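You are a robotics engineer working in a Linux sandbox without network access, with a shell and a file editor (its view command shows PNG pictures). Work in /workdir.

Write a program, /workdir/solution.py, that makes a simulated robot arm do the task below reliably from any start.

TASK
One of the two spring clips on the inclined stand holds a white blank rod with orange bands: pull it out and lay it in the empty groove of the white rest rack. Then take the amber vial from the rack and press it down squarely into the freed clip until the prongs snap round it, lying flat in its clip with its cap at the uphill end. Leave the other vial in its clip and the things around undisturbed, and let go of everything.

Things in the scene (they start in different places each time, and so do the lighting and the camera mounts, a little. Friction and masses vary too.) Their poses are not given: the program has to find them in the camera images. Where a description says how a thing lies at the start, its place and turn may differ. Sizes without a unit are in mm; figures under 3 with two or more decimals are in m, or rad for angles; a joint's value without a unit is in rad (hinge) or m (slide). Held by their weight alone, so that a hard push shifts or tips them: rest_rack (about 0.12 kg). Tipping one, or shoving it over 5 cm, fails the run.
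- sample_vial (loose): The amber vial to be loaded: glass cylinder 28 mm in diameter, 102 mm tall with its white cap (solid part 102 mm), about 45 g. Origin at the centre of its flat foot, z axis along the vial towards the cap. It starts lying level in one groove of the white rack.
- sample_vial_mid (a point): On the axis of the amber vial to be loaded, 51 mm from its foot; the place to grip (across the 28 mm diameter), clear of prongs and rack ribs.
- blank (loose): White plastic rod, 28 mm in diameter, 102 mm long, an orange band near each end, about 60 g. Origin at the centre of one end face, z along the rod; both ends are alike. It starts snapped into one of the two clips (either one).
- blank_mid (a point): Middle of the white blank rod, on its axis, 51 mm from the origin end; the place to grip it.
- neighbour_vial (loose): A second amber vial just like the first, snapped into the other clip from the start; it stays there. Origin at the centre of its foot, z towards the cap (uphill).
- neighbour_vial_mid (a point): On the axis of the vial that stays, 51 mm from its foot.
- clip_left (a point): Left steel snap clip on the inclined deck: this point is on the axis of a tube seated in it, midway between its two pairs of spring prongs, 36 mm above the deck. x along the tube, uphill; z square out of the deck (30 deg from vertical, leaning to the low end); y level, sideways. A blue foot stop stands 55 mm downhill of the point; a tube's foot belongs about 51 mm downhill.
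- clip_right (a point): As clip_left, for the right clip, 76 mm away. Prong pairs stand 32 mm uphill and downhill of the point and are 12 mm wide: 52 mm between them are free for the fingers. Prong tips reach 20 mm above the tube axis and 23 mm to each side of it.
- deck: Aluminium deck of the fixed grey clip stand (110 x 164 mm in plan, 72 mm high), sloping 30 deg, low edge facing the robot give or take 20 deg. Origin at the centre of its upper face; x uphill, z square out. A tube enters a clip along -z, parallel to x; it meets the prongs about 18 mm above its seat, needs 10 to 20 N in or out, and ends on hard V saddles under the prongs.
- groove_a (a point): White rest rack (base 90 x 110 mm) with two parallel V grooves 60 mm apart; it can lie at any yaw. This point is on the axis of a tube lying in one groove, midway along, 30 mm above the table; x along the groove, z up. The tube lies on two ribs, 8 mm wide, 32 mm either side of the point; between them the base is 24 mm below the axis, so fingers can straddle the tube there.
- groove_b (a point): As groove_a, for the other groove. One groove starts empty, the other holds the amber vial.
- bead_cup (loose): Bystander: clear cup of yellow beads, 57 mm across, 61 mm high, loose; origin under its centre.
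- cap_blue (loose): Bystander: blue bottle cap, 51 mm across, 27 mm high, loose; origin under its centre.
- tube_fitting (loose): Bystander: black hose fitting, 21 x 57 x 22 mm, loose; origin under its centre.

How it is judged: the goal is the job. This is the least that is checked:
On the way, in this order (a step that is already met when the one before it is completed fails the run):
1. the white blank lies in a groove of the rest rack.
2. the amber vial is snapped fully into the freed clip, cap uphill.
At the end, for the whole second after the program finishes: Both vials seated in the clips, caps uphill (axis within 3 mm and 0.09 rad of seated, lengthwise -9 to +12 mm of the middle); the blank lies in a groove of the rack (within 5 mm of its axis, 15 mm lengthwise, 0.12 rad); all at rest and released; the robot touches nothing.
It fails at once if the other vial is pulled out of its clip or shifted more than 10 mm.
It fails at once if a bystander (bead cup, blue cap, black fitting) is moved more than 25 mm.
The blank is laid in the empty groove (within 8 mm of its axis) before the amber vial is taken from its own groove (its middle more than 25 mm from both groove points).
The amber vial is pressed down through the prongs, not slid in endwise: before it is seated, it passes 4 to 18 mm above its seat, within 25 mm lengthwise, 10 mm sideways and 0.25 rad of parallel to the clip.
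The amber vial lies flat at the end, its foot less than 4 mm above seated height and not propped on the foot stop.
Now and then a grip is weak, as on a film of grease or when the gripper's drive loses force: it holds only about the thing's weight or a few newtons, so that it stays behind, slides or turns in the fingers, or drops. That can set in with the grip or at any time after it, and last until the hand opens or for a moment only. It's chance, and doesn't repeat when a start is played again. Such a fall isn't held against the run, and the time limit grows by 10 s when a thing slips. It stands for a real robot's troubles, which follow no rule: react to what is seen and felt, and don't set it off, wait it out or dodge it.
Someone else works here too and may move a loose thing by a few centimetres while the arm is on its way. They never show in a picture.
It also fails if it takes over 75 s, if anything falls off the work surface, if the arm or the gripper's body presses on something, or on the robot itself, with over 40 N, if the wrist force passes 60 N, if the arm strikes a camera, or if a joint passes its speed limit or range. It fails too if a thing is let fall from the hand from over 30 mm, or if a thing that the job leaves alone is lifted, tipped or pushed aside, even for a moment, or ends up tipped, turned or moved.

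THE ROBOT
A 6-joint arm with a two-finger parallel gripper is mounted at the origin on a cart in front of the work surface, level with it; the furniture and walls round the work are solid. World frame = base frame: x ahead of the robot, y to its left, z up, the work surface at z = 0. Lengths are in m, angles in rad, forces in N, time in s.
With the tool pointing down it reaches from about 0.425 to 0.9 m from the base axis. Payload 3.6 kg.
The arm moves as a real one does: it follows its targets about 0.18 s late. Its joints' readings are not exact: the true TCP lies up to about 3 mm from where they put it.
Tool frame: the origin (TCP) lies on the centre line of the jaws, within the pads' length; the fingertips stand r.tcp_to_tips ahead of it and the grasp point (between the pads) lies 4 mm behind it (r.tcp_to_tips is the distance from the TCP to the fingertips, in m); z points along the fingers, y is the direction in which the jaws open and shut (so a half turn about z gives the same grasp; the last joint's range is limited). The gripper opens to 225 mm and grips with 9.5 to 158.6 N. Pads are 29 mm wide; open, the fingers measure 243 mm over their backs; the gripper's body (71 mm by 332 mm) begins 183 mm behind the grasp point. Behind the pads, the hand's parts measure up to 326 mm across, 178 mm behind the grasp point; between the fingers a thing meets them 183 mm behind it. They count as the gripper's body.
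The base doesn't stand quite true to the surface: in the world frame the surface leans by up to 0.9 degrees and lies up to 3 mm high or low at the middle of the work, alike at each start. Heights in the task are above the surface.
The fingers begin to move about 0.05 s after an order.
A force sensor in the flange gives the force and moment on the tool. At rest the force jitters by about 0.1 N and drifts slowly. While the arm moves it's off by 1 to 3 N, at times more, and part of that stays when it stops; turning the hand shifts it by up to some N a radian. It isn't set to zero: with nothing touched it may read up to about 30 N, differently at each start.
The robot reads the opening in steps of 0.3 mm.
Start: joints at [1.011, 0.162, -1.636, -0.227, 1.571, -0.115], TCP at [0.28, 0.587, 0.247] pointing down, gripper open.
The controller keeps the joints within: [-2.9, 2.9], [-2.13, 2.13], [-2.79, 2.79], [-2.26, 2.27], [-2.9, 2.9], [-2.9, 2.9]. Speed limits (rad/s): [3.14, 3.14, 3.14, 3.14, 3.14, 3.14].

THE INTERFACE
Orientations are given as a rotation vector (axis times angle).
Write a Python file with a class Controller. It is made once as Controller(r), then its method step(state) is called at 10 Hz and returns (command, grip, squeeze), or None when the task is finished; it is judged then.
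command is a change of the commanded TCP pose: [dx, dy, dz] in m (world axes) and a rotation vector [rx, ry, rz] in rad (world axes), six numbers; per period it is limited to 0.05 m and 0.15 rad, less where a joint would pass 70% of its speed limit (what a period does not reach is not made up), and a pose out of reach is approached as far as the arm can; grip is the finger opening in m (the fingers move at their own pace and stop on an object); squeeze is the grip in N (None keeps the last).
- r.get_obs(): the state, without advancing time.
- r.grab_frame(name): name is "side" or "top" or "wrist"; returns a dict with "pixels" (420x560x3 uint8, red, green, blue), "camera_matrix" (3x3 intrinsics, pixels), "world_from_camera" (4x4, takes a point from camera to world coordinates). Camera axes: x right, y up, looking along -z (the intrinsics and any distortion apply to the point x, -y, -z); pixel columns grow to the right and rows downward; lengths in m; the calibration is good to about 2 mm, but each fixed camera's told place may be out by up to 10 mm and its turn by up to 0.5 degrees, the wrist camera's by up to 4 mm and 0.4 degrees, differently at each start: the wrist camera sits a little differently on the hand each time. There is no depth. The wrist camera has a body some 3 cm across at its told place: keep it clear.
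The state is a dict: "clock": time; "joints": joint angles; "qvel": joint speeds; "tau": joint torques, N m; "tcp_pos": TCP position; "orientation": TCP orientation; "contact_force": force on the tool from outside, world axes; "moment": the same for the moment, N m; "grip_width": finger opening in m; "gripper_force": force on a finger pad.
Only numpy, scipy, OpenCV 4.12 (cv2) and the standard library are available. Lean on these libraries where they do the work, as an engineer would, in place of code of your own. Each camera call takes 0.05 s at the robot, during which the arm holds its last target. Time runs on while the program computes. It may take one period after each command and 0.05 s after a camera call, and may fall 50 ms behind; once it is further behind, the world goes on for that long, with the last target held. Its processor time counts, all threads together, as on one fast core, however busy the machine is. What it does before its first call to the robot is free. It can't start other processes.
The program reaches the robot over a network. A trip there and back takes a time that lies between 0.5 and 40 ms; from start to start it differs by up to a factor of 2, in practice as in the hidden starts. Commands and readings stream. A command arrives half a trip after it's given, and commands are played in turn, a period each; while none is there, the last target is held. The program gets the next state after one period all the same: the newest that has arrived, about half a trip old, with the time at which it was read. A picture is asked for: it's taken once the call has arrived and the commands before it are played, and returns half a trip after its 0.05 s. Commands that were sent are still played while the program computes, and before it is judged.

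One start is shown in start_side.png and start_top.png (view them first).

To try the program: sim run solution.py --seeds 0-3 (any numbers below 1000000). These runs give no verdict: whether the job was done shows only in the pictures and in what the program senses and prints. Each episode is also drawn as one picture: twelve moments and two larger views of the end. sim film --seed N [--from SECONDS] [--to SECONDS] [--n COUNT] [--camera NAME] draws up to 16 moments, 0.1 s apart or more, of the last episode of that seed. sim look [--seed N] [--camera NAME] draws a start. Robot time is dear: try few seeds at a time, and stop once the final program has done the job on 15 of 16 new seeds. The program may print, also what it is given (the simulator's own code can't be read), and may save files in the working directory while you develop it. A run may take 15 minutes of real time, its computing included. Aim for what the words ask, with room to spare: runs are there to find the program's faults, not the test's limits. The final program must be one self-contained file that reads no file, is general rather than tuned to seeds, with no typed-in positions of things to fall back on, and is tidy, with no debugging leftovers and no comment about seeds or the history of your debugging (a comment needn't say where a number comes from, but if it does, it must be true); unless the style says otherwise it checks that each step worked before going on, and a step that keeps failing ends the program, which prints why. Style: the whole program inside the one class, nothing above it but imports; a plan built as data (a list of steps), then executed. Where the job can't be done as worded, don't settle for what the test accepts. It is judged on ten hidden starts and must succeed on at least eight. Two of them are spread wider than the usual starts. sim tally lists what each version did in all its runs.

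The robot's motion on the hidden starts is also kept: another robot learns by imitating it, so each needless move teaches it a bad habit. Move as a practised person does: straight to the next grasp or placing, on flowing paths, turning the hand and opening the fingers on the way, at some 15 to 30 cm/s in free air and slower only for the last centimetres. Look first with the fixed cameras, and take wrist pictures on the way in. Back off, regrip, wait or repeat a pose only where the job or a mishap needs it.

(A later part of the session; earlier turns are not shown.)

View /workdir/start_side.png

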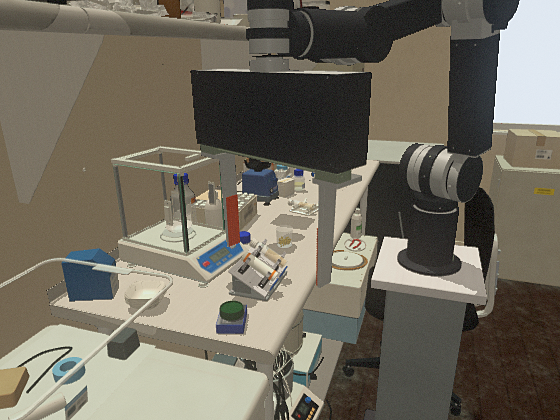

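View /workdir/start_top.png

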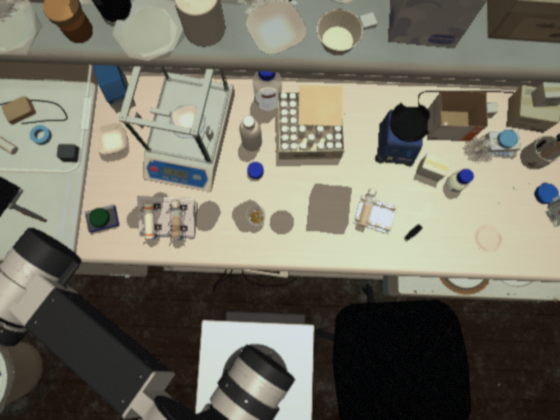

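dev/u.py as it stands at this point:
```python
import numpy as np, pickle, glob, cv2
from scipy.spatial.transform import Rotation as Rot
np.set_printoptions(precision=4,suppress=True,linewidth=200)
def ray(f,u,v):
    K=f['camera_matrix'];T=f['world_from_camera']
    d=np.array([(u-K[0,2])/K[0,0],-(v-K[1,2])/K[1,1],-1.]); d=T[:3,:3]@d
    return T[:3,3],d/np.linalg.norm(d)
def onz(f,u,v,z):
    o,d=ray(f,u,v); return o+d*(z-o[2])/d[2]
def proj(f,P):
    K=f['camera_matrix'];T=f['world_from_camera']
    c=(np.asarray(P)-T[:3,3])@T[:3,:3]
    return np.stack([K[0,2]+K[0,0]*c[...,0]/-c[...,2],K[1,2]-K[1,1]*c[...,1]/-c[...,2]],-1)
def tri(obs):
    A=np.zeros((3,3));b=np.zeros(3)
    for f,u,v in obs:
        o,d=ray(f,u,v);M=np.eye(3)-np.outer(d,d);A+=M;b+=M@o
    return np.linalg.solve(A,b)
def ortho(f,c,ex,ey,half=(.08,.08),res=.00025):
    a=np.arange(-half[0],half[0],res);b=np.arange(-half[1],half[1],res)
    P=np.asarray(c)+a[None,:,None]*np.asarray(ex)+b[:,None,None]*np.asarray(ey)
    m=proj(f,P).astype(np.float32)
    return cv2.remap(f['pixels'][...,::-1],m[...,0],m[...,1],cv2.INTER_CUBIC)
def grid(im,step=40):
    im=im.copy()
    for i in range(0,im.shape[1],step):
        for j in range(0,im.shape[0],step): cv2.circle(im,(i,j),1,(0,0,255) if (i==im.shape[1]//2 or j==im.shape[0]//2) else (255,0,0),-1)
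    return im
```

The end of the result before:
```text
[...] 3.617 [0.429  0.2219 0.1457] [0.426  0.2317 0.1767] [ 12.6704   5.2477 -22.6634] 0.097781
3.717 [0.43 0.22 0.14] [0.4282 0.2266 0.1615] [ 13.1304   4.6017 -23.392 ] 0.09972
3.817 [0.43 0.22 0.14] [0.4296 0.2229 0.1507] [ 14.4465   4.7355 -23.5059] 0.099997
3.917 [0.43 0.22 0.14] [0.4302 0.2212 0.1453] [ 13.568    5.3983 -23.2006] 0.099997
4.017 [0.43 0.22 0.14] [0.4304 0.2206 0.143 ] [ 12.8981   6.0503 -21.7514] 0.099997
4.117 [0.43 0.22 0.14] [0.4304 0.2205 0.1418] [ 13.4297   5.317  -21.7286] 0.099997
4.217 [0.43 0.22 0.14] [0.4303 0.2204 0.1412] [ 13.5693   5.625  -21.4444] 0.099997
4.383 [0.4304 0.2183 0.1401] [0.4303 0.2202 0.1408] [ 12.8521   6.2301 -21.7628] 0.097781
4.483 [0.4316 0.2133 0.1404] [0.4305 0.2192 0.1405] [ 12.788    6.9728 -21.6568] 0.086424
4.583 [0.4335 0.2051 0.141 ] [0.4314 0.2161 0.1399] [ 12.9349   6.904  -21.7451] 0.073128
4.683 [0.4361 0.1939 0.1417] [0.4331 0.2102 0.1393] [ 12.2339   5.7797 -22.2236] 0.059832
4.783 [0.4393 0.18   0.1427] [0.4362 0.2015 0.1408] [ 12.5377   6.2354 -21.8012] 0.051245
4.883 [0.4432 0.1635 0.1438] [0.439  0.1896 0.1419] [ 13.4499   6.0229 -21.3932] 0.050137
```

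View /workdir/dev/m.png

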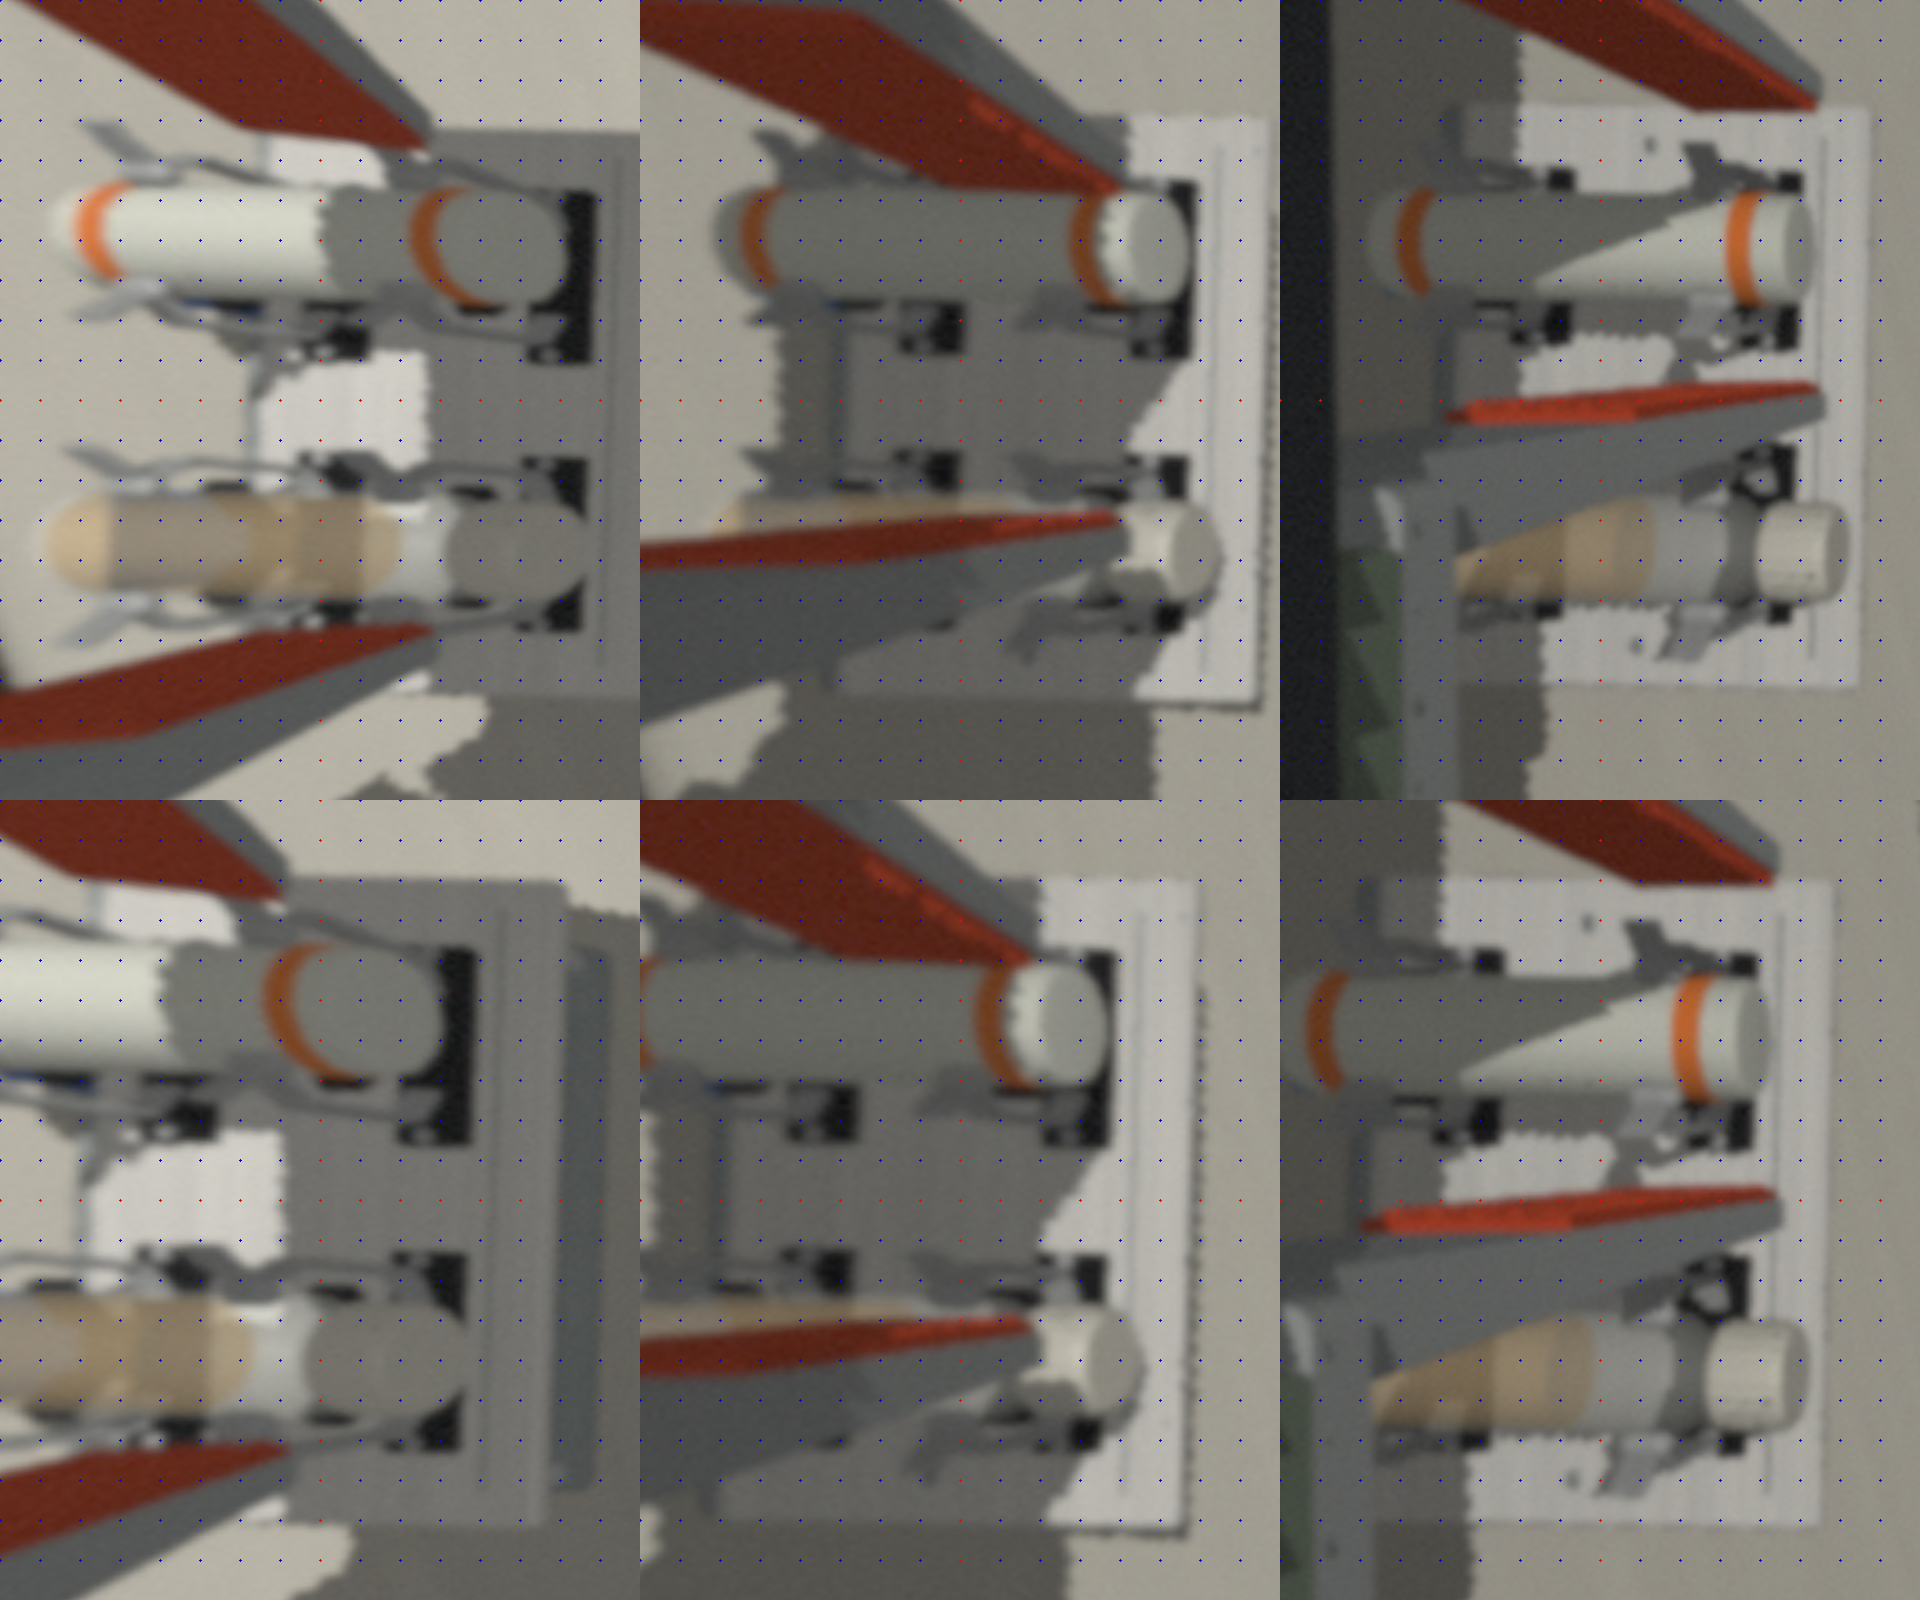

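```bash
cd /workdir; (for s in $(seq 4 27); do p=$(sim look --seed $s --camera top | awk '{print $2}'); cp $p dev/top_$s.png; done; for s in 0 1 2 3; do cp pics/look_$((3*s+1)).png dev/top_$s.png; done); cd dev; python3 -c "
from u import *
ims=[cv2.imread(f'top_{s}.png')[120:290,90:440] for s in range(28)]
cv2.imwrite('m.png',cv2.resize(np.vstack([np.hstack(ims[i:i+4]) for i in range(0,28,4)]),None,fx=1.4,fy=1.4,interpolation=cv2.INTER_CUBIC))
log,pics=pickle.load(open('p1.pkl','rb'))
d=pickle.load(open(glob.glob('start_*')[0],'rb'));t=d['top'];s=d['side']
def plane(f,a,b):
    o,d1=ray(f,*a);_,d2=ray(f,*b);n=np.cross(d1,d2);return n,n@o
for sa,sb in [((0,109/3),(700/3,137/3)),((0,30/3),(700/3,100/3))]:
  n1,c1=plane(t,(50,66),(500,71));n2,c2=plane(s,sa,sb)
  for y in (.4,0,-.3): print('shelf',np.linalg.solve([n1,n2,[0,1,0]],[c1,c2,y]))
print('posts',tri([(pics[0][0],104,42),(pics[9][0],106,93),(pics[11][0],125,103),(s,530/3,772/3)]),tri([(pics[0][0],283,21),(pics[9][0],277,72),(pics[11][0],304,83)]))
"
```

View /workdir/dev/m.png

```text
shelf [0.6148 0.4    0.6132]
shelf [0.6071 0.     0.6179]
shelf [ 0.6012 -0.3     0.6214]
shelf [0.597  0.4    0.6468]
shelf [0.5892 0.     0.6514]
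shelf [ 0.5835 -0.3     0.6549]
posts [0.621  0.338  0.0754] [0.5868 0.1607 0.0948]
```

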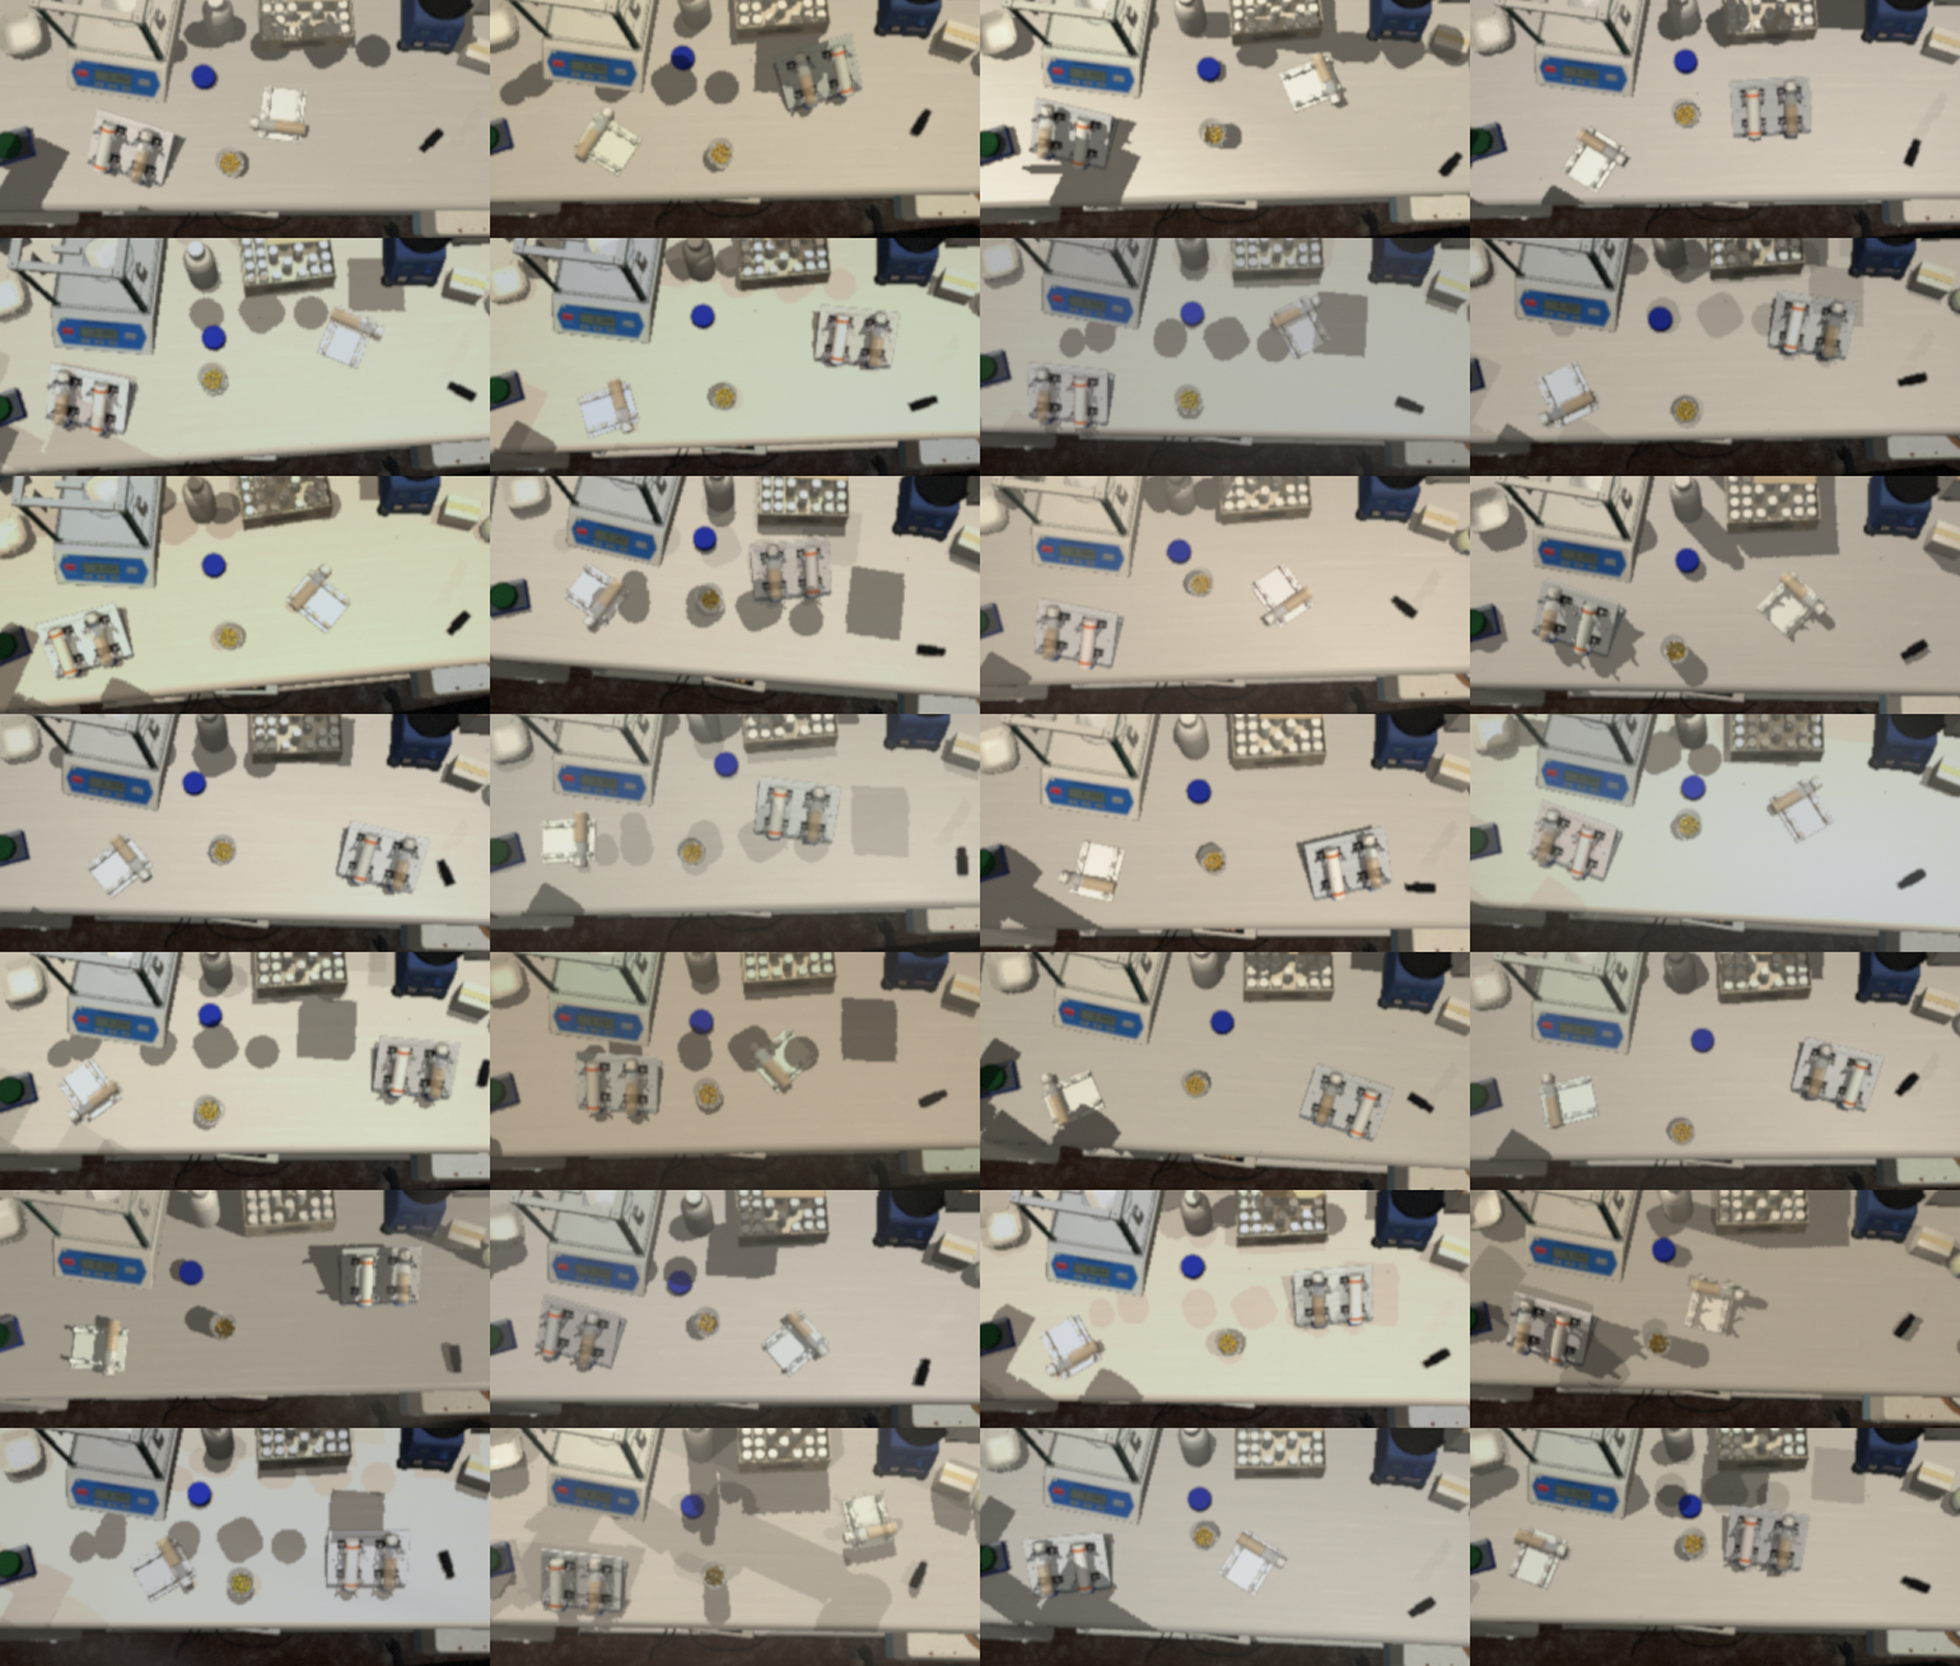

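```bash
cd /workdir/dev; python3 -c "
from u import *
log,pics=pickle.load(open('p1.pkl','rb'))
d=pickle.load(open(glob.glob('start_*')[0],'rb'))
out=[]
for f,o in [(d['wrist'],d['obs']),pics[3],pics[2]]:
    R=Rot.from_rotvec(o['orientation']).as_matrix();im=cv2.resize(f['pixels'][200:360,:,::-1],None,fx=3.5,fy=3.5,interpolation=cv2.INTER_CUBIC)
    for s in (-1,1):
        w=s*o['grip_width']/2
        P=np.array([[-.0145,w,.008],[.0145,w,.008],[.0145,w,-.06],[-.0145,w,-.06]])@R.T+o['tcp_pos']
        uv=(proj(f,P)-[0,200]+.5)*3.5-.5
        cv2.polylines(im,[np.int32(uv*16)],True,(0,255,0),1,cv2.LINE_AA,4)
    out.append(im)
cv2.imwrite('m.png',np.vstack(out))
"
```

View /workdir/dev/m.png

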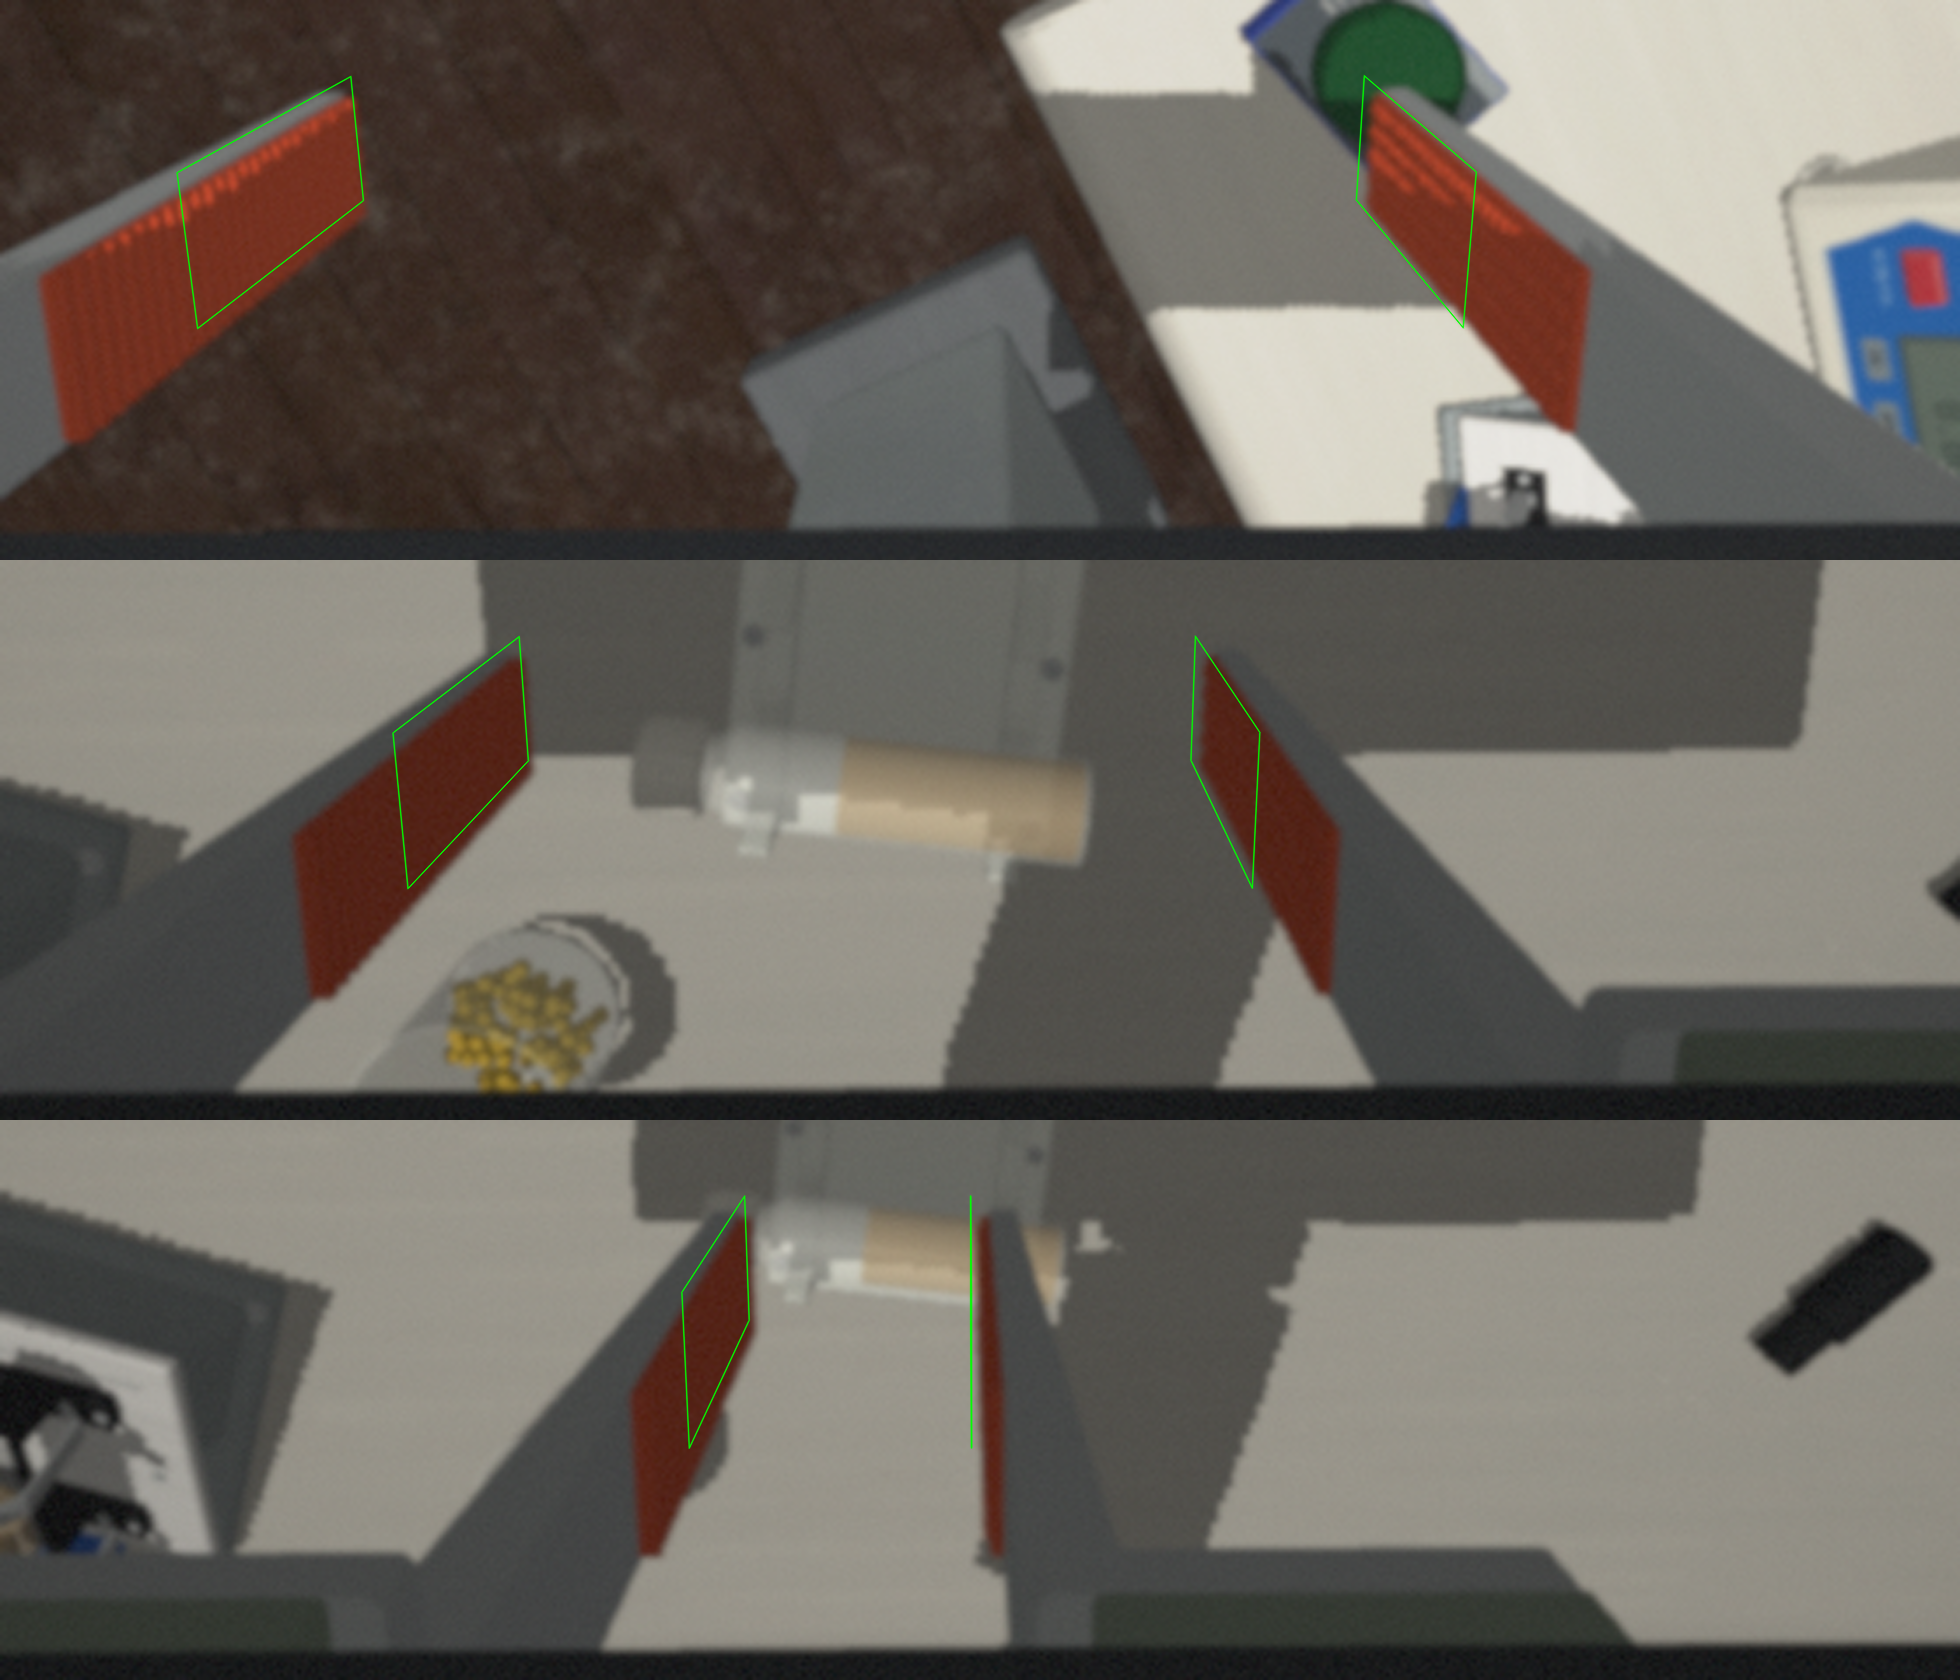

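```bash
cd /workdir/dev; cat > vis.py <<'E'
import itertools, time
from types import SimpleNamespace as NS
from u import *
class V:
    SLOPE=np.radians(30)
    @staticmethod
    def rot(a):
        a=np.asarray(a)
        return Rot.from_euler('ZYX',a*[1,-1,1])
    @staticmethod
    def outline(corners,spacing,sides=None):
        pts,out=[],[]
        c=np.array(corners,float);mid=c.mean(0)
        for k in (range(len(c)) if sides is None else sides):
            a,b=c[k],c[(k+1)%len(c)];L=np.linalg.norm(b-a);n=max(1,round(L/spacing));e=(b-a)/L
            o=a-mid;o-=e*(o@e);o/=np.linalg.norm(o)
            pts+=[a+(b-a)*t for t in (np.arange(n)+.5)/n];out+=[o]*n
        return np.array(pts),np.array(out)
    @staticmethod
    def part(edges,channel,contrast,weight=1.,origin=(0,0,0),shape='flat',depth=1.):
        return NS(points=np.vstack([e[0] for e in edges]),out=np.vstack([e[1] for e in edges]),channel=channel,contrast=contrast,weight=weight,origin=np.array(origin,float),shape=shape,depth=depth)
    @staticmethod
    def arc(x,r,angles,d):
        a=np.radians(angles);return np.c_[np.full(len(a),x),r*np.cos(a),r*np.sin(a)],np.tile([d,0.,0],(len(a),1))
    def fill(s,y=0,x0=-.0495,x1=.012,r=.0125):
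        a=np.linspace(35,145,7)
        return s.part([s.outline([(x0,-r,0),(x1,-r,0),(x1,r,0),(x0,r,0)],.005,(0,2)),s.arc(x0,r,a,-1),s.arc(x1,r,-a,1)],0,.2,origin=(0,y,0),shape='solid')
    def bands(s,c=.0415,h=.003,r=.0142):
        a=np.linspace(35,145,7);e=[]
        for x in (-c,c):
            e+=[s.arc(x-h,r,a,-1),s.arc(x+h,r,a,1),s.outline([(x-h,-r,0),(x+h,-r,0),(x+h,r,0),(x-h,r,0)],.0015,(0,2))]
        return s.part(e,0,.5,shape='skin',depth=h)
    def rect(s,x,y,z,hx,hy,sp,sides=None): return s.outline([(x-hx,y-hy,z),(x+hx,y-hy,z),(x+hx,y+hy,z),(x-hx,y+hy,z)],sp,sides)
    def feet(s,side,hx=.007,hy=.025,z=-.034,x0=0):
        return s.part([s.rect(x+x0,y,z,hx,hy,.007) for x in (-.032,.032) for y in (0,side*.076)],1,-.7,.7,depth=.006)
    def plate(s,side): return s.part([s.rect(0,side*.03,-.024,.045,.055,.007)],None,.12,.7)
    def pads(s,w,hx=.0135,z0=-.008,z1=.098,rec=.0005):
        return [s.part([s.outline([(-hx,y,z0),(hx,y,z0),(hx,y,z1),(-hx,y,z1)],.004)],0,.8) for y in (-w/2-rec,w/2+rec)]
    def view(s,f):
        lg=cv2.log(cv2.GaussianBlur(f['pixels'].astype(np.float32),(0,0),.7)+8)
        T=f['world_from_camera'];K=f['camera_matrix']
        M=K@np.diag([1,-1,-1])@T[:3,:3].T
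        return NS(maps=[lg[...,0]-.35*lg[...,1]-.65*lg[...,2],np.ascontiguousarray(lg[...,1])],M=M,eye=T[:3,3].copy(),f=K[0,0],frame=f)
    def pix(s,v,part,poses,R,gap):
        c=poses[:,:3]+R@part.origin
        if part.shape!='flat':
            ax=R[:,:,0];e=v.eye-c;al=(e*ax).sum(1,keepdims=True);up=e-al*ax;up/=np.linalg.norm(up,axis=1,keepdims=True)
            if part.shape=='solid': up*=np.where(al<0,-1,1)
            R=np.stack([ax,np.cross(up,ax),up],2)
        P=np.vstack([part.points-part.out*min(gap,part.depth),part.points+part.out*gap])
        h=(v.M@R).astype(np.float32)@P.T.astype(np.float32)+((c-v.eye)@v.M.T).astype(np.float32)[:,:,None]
        return h[:,0]/h[:,2],h[:,1]/h[:,2]
    def score(s,v,model,poses,gap,detail=False):
        R=s.rot(poses[:,3:]).as_matrix();tot=0;full=0;det=[]
        for part in model:
            u,w=s.pix(v,part,poses,R,gap);n=len(part.points)
            def step(ch):
                x=cv2.remap(v.maps[ch],u,w,cv2.INTER_LINEAR,borderValue=np.nan);return x[:,:n]-x[:,n:]
            d=np.hypot(step(1),3*step(0)) if part.channel is None else step(part.channel)
            t=np.nansum(np.tanh(d/part.contrast),1);tot=tot+part.weight*t;full+=part.weight*n;det.append(t/n)
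        return (tot/full,np.array(det)) if detail else tot/full
    @staticmethod
    def lattice(axes,counts):
        g=np.array(list(itertools.product(*[np.arange(-n,n+1) for n in counts])),float);return g@np.array(axes)
    def refine(s,v,model,pose,axes,rounds=5,gap=None):
        px=np.linalg.norm(pose[:3]-v.eye)/v.f
        L=s.lattice(axes,[1]*len(axes));size=1.
        for k in range(rounds):
            for _ in range(3):
                g=max(1.4*px,size*np.linalg.norm(axes[0][:3])) if gap is None else gap
                P=pose+L*size;sc=s.score(v,model,P,g);b=sc.argmax();pose=P[b]
                if b==len(L)//2: break
            size*=.5
        return pose,sc[b]
    def seeds(s,v,z,n,s1=.009,s2=.025):
        px=(v.eye[2]-z)/v.f;m=np.nan_to_num(v.maps[0],nan=float(np.nanmedian(v.maps[0][::8,::8])))
        d=cv2.GaussianBlur(m,(0,0),s1/px)-cv2.GaussianBlur(m,(0,0),s2/px)
        r,c=np.nonzero((d==cv2.dilate(d,np.ones((7,7))))&(d>.015))
        rays=np.c_[c,r,np.ones(len(r))]@np.linalg.inv(v.M).T;P=v.eye+rays*((z-v.eye[2])/rays[:,2:])
        ok=(P[:,0]>.32)&(P[:,0]<.68)&(np.abs(P[:,1])<.5)
        return P[ok][np.argsort(-d[r,c][ok])][:n]
    def draw(s,im,v,model,pose,k,col=(0,255,0),off=(0,0)):
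        for part in model:
            u,w=s.pix(v,part,pose[None],s.rot(pose[None,3:]).as_matrix(),0)
            for a,b in zip(u[0],w[0]): cv2.circle(im,(int(((a-off[0]+.5)*k-.5)*8),int(((b-off[1]+.5)*k-.5)*8)),8,col,-1,cv2.LINE_AA,3)
E
cat > t_top.py <<'E'
from vis import *
s=V();d=pickle.load(open(glob.glob('start_*')[0],'rb'));I=np.eye(6);out=[]
def hunt(v,models,seeds,yaws,pitch,centre):
    res=[]
    for key,m in models.items():
        P=np.array([[*p,y,pitch,0] for p in seeds for y in yaws]);P[:,:3]-=s.rot(P[:,3:]).apply(centre(key))
        P=(P[:,None]+s.lattice([I[0]*.006,I[1]*.006],[1,1])).reshape(-1,6)
        sc=s.score(v,m,P,.006)
        for _ in range(4):
            p=P[sc.argmax()];sc[(np.linalg.norm(P[:,:2]-p[:2],axis=1)<.02)&(np.cos(P[:,3]-p[3])>.9)]=-1
            p,q=s.refine(v,m,p,[I[0]*.004,I[1]*.004,I[3]*.07],3);res.append((q,key,p))
    return sorted(res,key=lambda r:-r[0])
for n in range(28):
    f=dict(d['top']);f['pixels']=cv2.imread(f'top_{n}.png')[...,::-1].copy();t=time.time();v=s.view(f)
    ms={k:[s.bands(),s.fill(k*.076),s.feet(k)] for k in (1,-1)}
    a=hunt(v,ms,s.seeds(v,.062,16),np.radians(np.arange(-42,43,7)),s.SLOPE,lambda k:[-.019,k*.076,0])
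    mr={k:[s.fill(),s.plate(k)] for k in (1,-1)}
    sd=s.seeds(v,.03,20);c=a[0][2][:3]+s.rot(a[0][2][3:]).apply([0,a[0][1]*.038,0]);sd=sd[np.linalg.norm(sd[:,:2]-c[:2],axis=1)>.1]
    b=hunt(v,mr,sd,np.radians(np.arange(0,360,10)),0,lambda k:[-.019,0,0])
    alt=lambda r:next((x[0] for x in r if x[1]!=r[0][1] or np.linalg.norm(x[2][:2]-r[0][2][:2])>.015 or np.cos(x[2][3]-r[0][2][3])<.9),0)
    print(n,'%.2f/%.2f'%(a[0][0],alt(a)),a[0][2][[0,1,3]],'%.2f/%.2f'%(b[0][0],alt(b)),b[0][2][[0,1,3]],round(time.time()-t,2))
    im=cv2.resize(f['pixels'][140:280,110:420,::-1],None,fx=2,fy=2,interpolation=cv2.INTER_CUBIC)
    s.draw(im,v,ms[a[0][1]][:2],a[0][2],2,off=(110,140));s.draw(im,v,mr[b[0][1]],b[0][2],2,(255,0,0),off=(110,140));out.append(im)
cv2.imwrite('m.png',np.vstack([np.hstack(out[i:i+4]) for i in range(0,28,4)]))
E
python3 t_top.py
```

View /workdir/dev/m.png

```text
0 0.38/0.20 [ 0.4268  0.2671 -0.314 ] 0.72/0.72 [0.5804 0.2476 4.6258] 0.25
1 0.45/0.24 [ 0.5811 -0.2265  0.2793] 0.65/0.57 [0.4601 0.2821 5.7596] 0.21
2 0.37/0.23 [ 0.4344  0.274  -0.2443] 0.80/0.77 [0.5906 0.2951 1.4653] 0.17
3 0.42/0.23 [ 0.4937 -0.0865  0.0872] 0.61/0.57 [0.4379 0.229  4.1713] 0.18
4 0.38/0.21 [ 0.3811  0.2759 -0.2093] 0.76/0.73 [0.5482 0.3117 1.4313] 0.19
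5 0.44/0.25 [ 0.5182 -0.2201 -0.0872] 0.73/0.56 [0.3985 0.2248 3.4732] 0.17
6 0.34/0.20 [ 0.3934  0.2736 -0.1222] 0.60/0.52 [ 0.5857 -0.1534  5.2185] 0.19
7 0.48/0.27 [ 0.5447 -0.1709 -0.1572] 0.77/0.71 [0.3905 0.2853 2.0249] 0.22
8 0.46/0.25 [0.3703 0.3473 0.2618] 0.75/0.56 [ 0.5022 -0.1408  5.5851] 0.22
9 0.43/0.23 [ 0.5307 -0.1643  0.0872] 0.78/0.74 [0.6165 0.2678 1.4663] 0.22
10 0.34/0.19 [ 0.3874  0.2598 -0.2093] 0.62/0.53 [ 0.4719 -0.1458  2.1644] 0.22
11 0.36/0.21 [ 0.4155  0.2456 -0.3315] 0.79/0.75 [0.5782 0.2914 1.4663] 0.22
12 0.43/0.23 [ 0.4289 -0.2483 -0.2268] 0.74/0.70 [0.5926 0.2607 4.4508] 0.23
13 0.41/0.23 [ 0.5246 -0.0959 -0.1215] 0.66/0.64 [0.6066 0.2939 1.3792] 0.2
14 0.39/0.22 [ 0.4006 -0.2278  0.2268] 0.70/0.58 [0.3886 0.2634 1.3442] 0.23
15 0.33/0.19 [ 0.4455  0.2531 -0.3665] 0.68/0.64 [0.6109 0.2871 1.4653] 0.23
16 0.43/0.24 [ 0.482  -0.3203 -0.0872] 0.74/0.55 [0.4328 0.2966 2.2514] 0.3
17 0.38/0.21 [ 0.4509  0.2713 -0.0697] 0.71/0.71 [0.6026 0.3006 1.3792] 0.31
18 0.42/0.23 [ 0.3955 -0.2844 -0.3315] 0.66/0.56 [0.4288 0.3363 0.4191] 0.33
19 0.43/0.23 [ 0.4549 -0.2898 -0.2968] 0.70/0.53 [0.4267 0.3246 0.2445] 0.31
20 0.36/0.19 [ 0.5398 -0.2541  0.0525] 0.69/0.53 [0.4157 0.2627 3.0891] 0.31
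21 0.33/0.18 [ 0.4388  0.3525 -0.2968] 0.65/0.65 [ 0.4437 -0.1533  3.8747] 0.31
22 0.41/0.23 [ 0.5021 -0.273   0.0697] 0.75/0.63 [0.3924 0.2955 2.1119] 0.32
23 0.34/0.22 [ 0.4218  0.2969 -0.2793] 0.59/0.56 [ 0.5324 -0.0072  4.4504] 0.2
24 0.40/0.24 [ 0.4447 -0.2223  0.0175] 0.59/0.58 [0.4667 0.1388 3.6652] 0.19
25 0.31/0.19 [ 0.4074  0.3421 -0.104 ] 0.54/0.53 [0.4177 0.4868 1.8153] 0.21
26 0.42/0.26 [0.4416 0.2727 0.0872] 0.68/0.52 [ 0.4882 -0.0763  4.1538] 0.23
27 0.41/0.24 [ 0.4959 -0.0743 -0.1222] 0.63/0.62 [0.5359 0.0415 0.1395] 0.17
```

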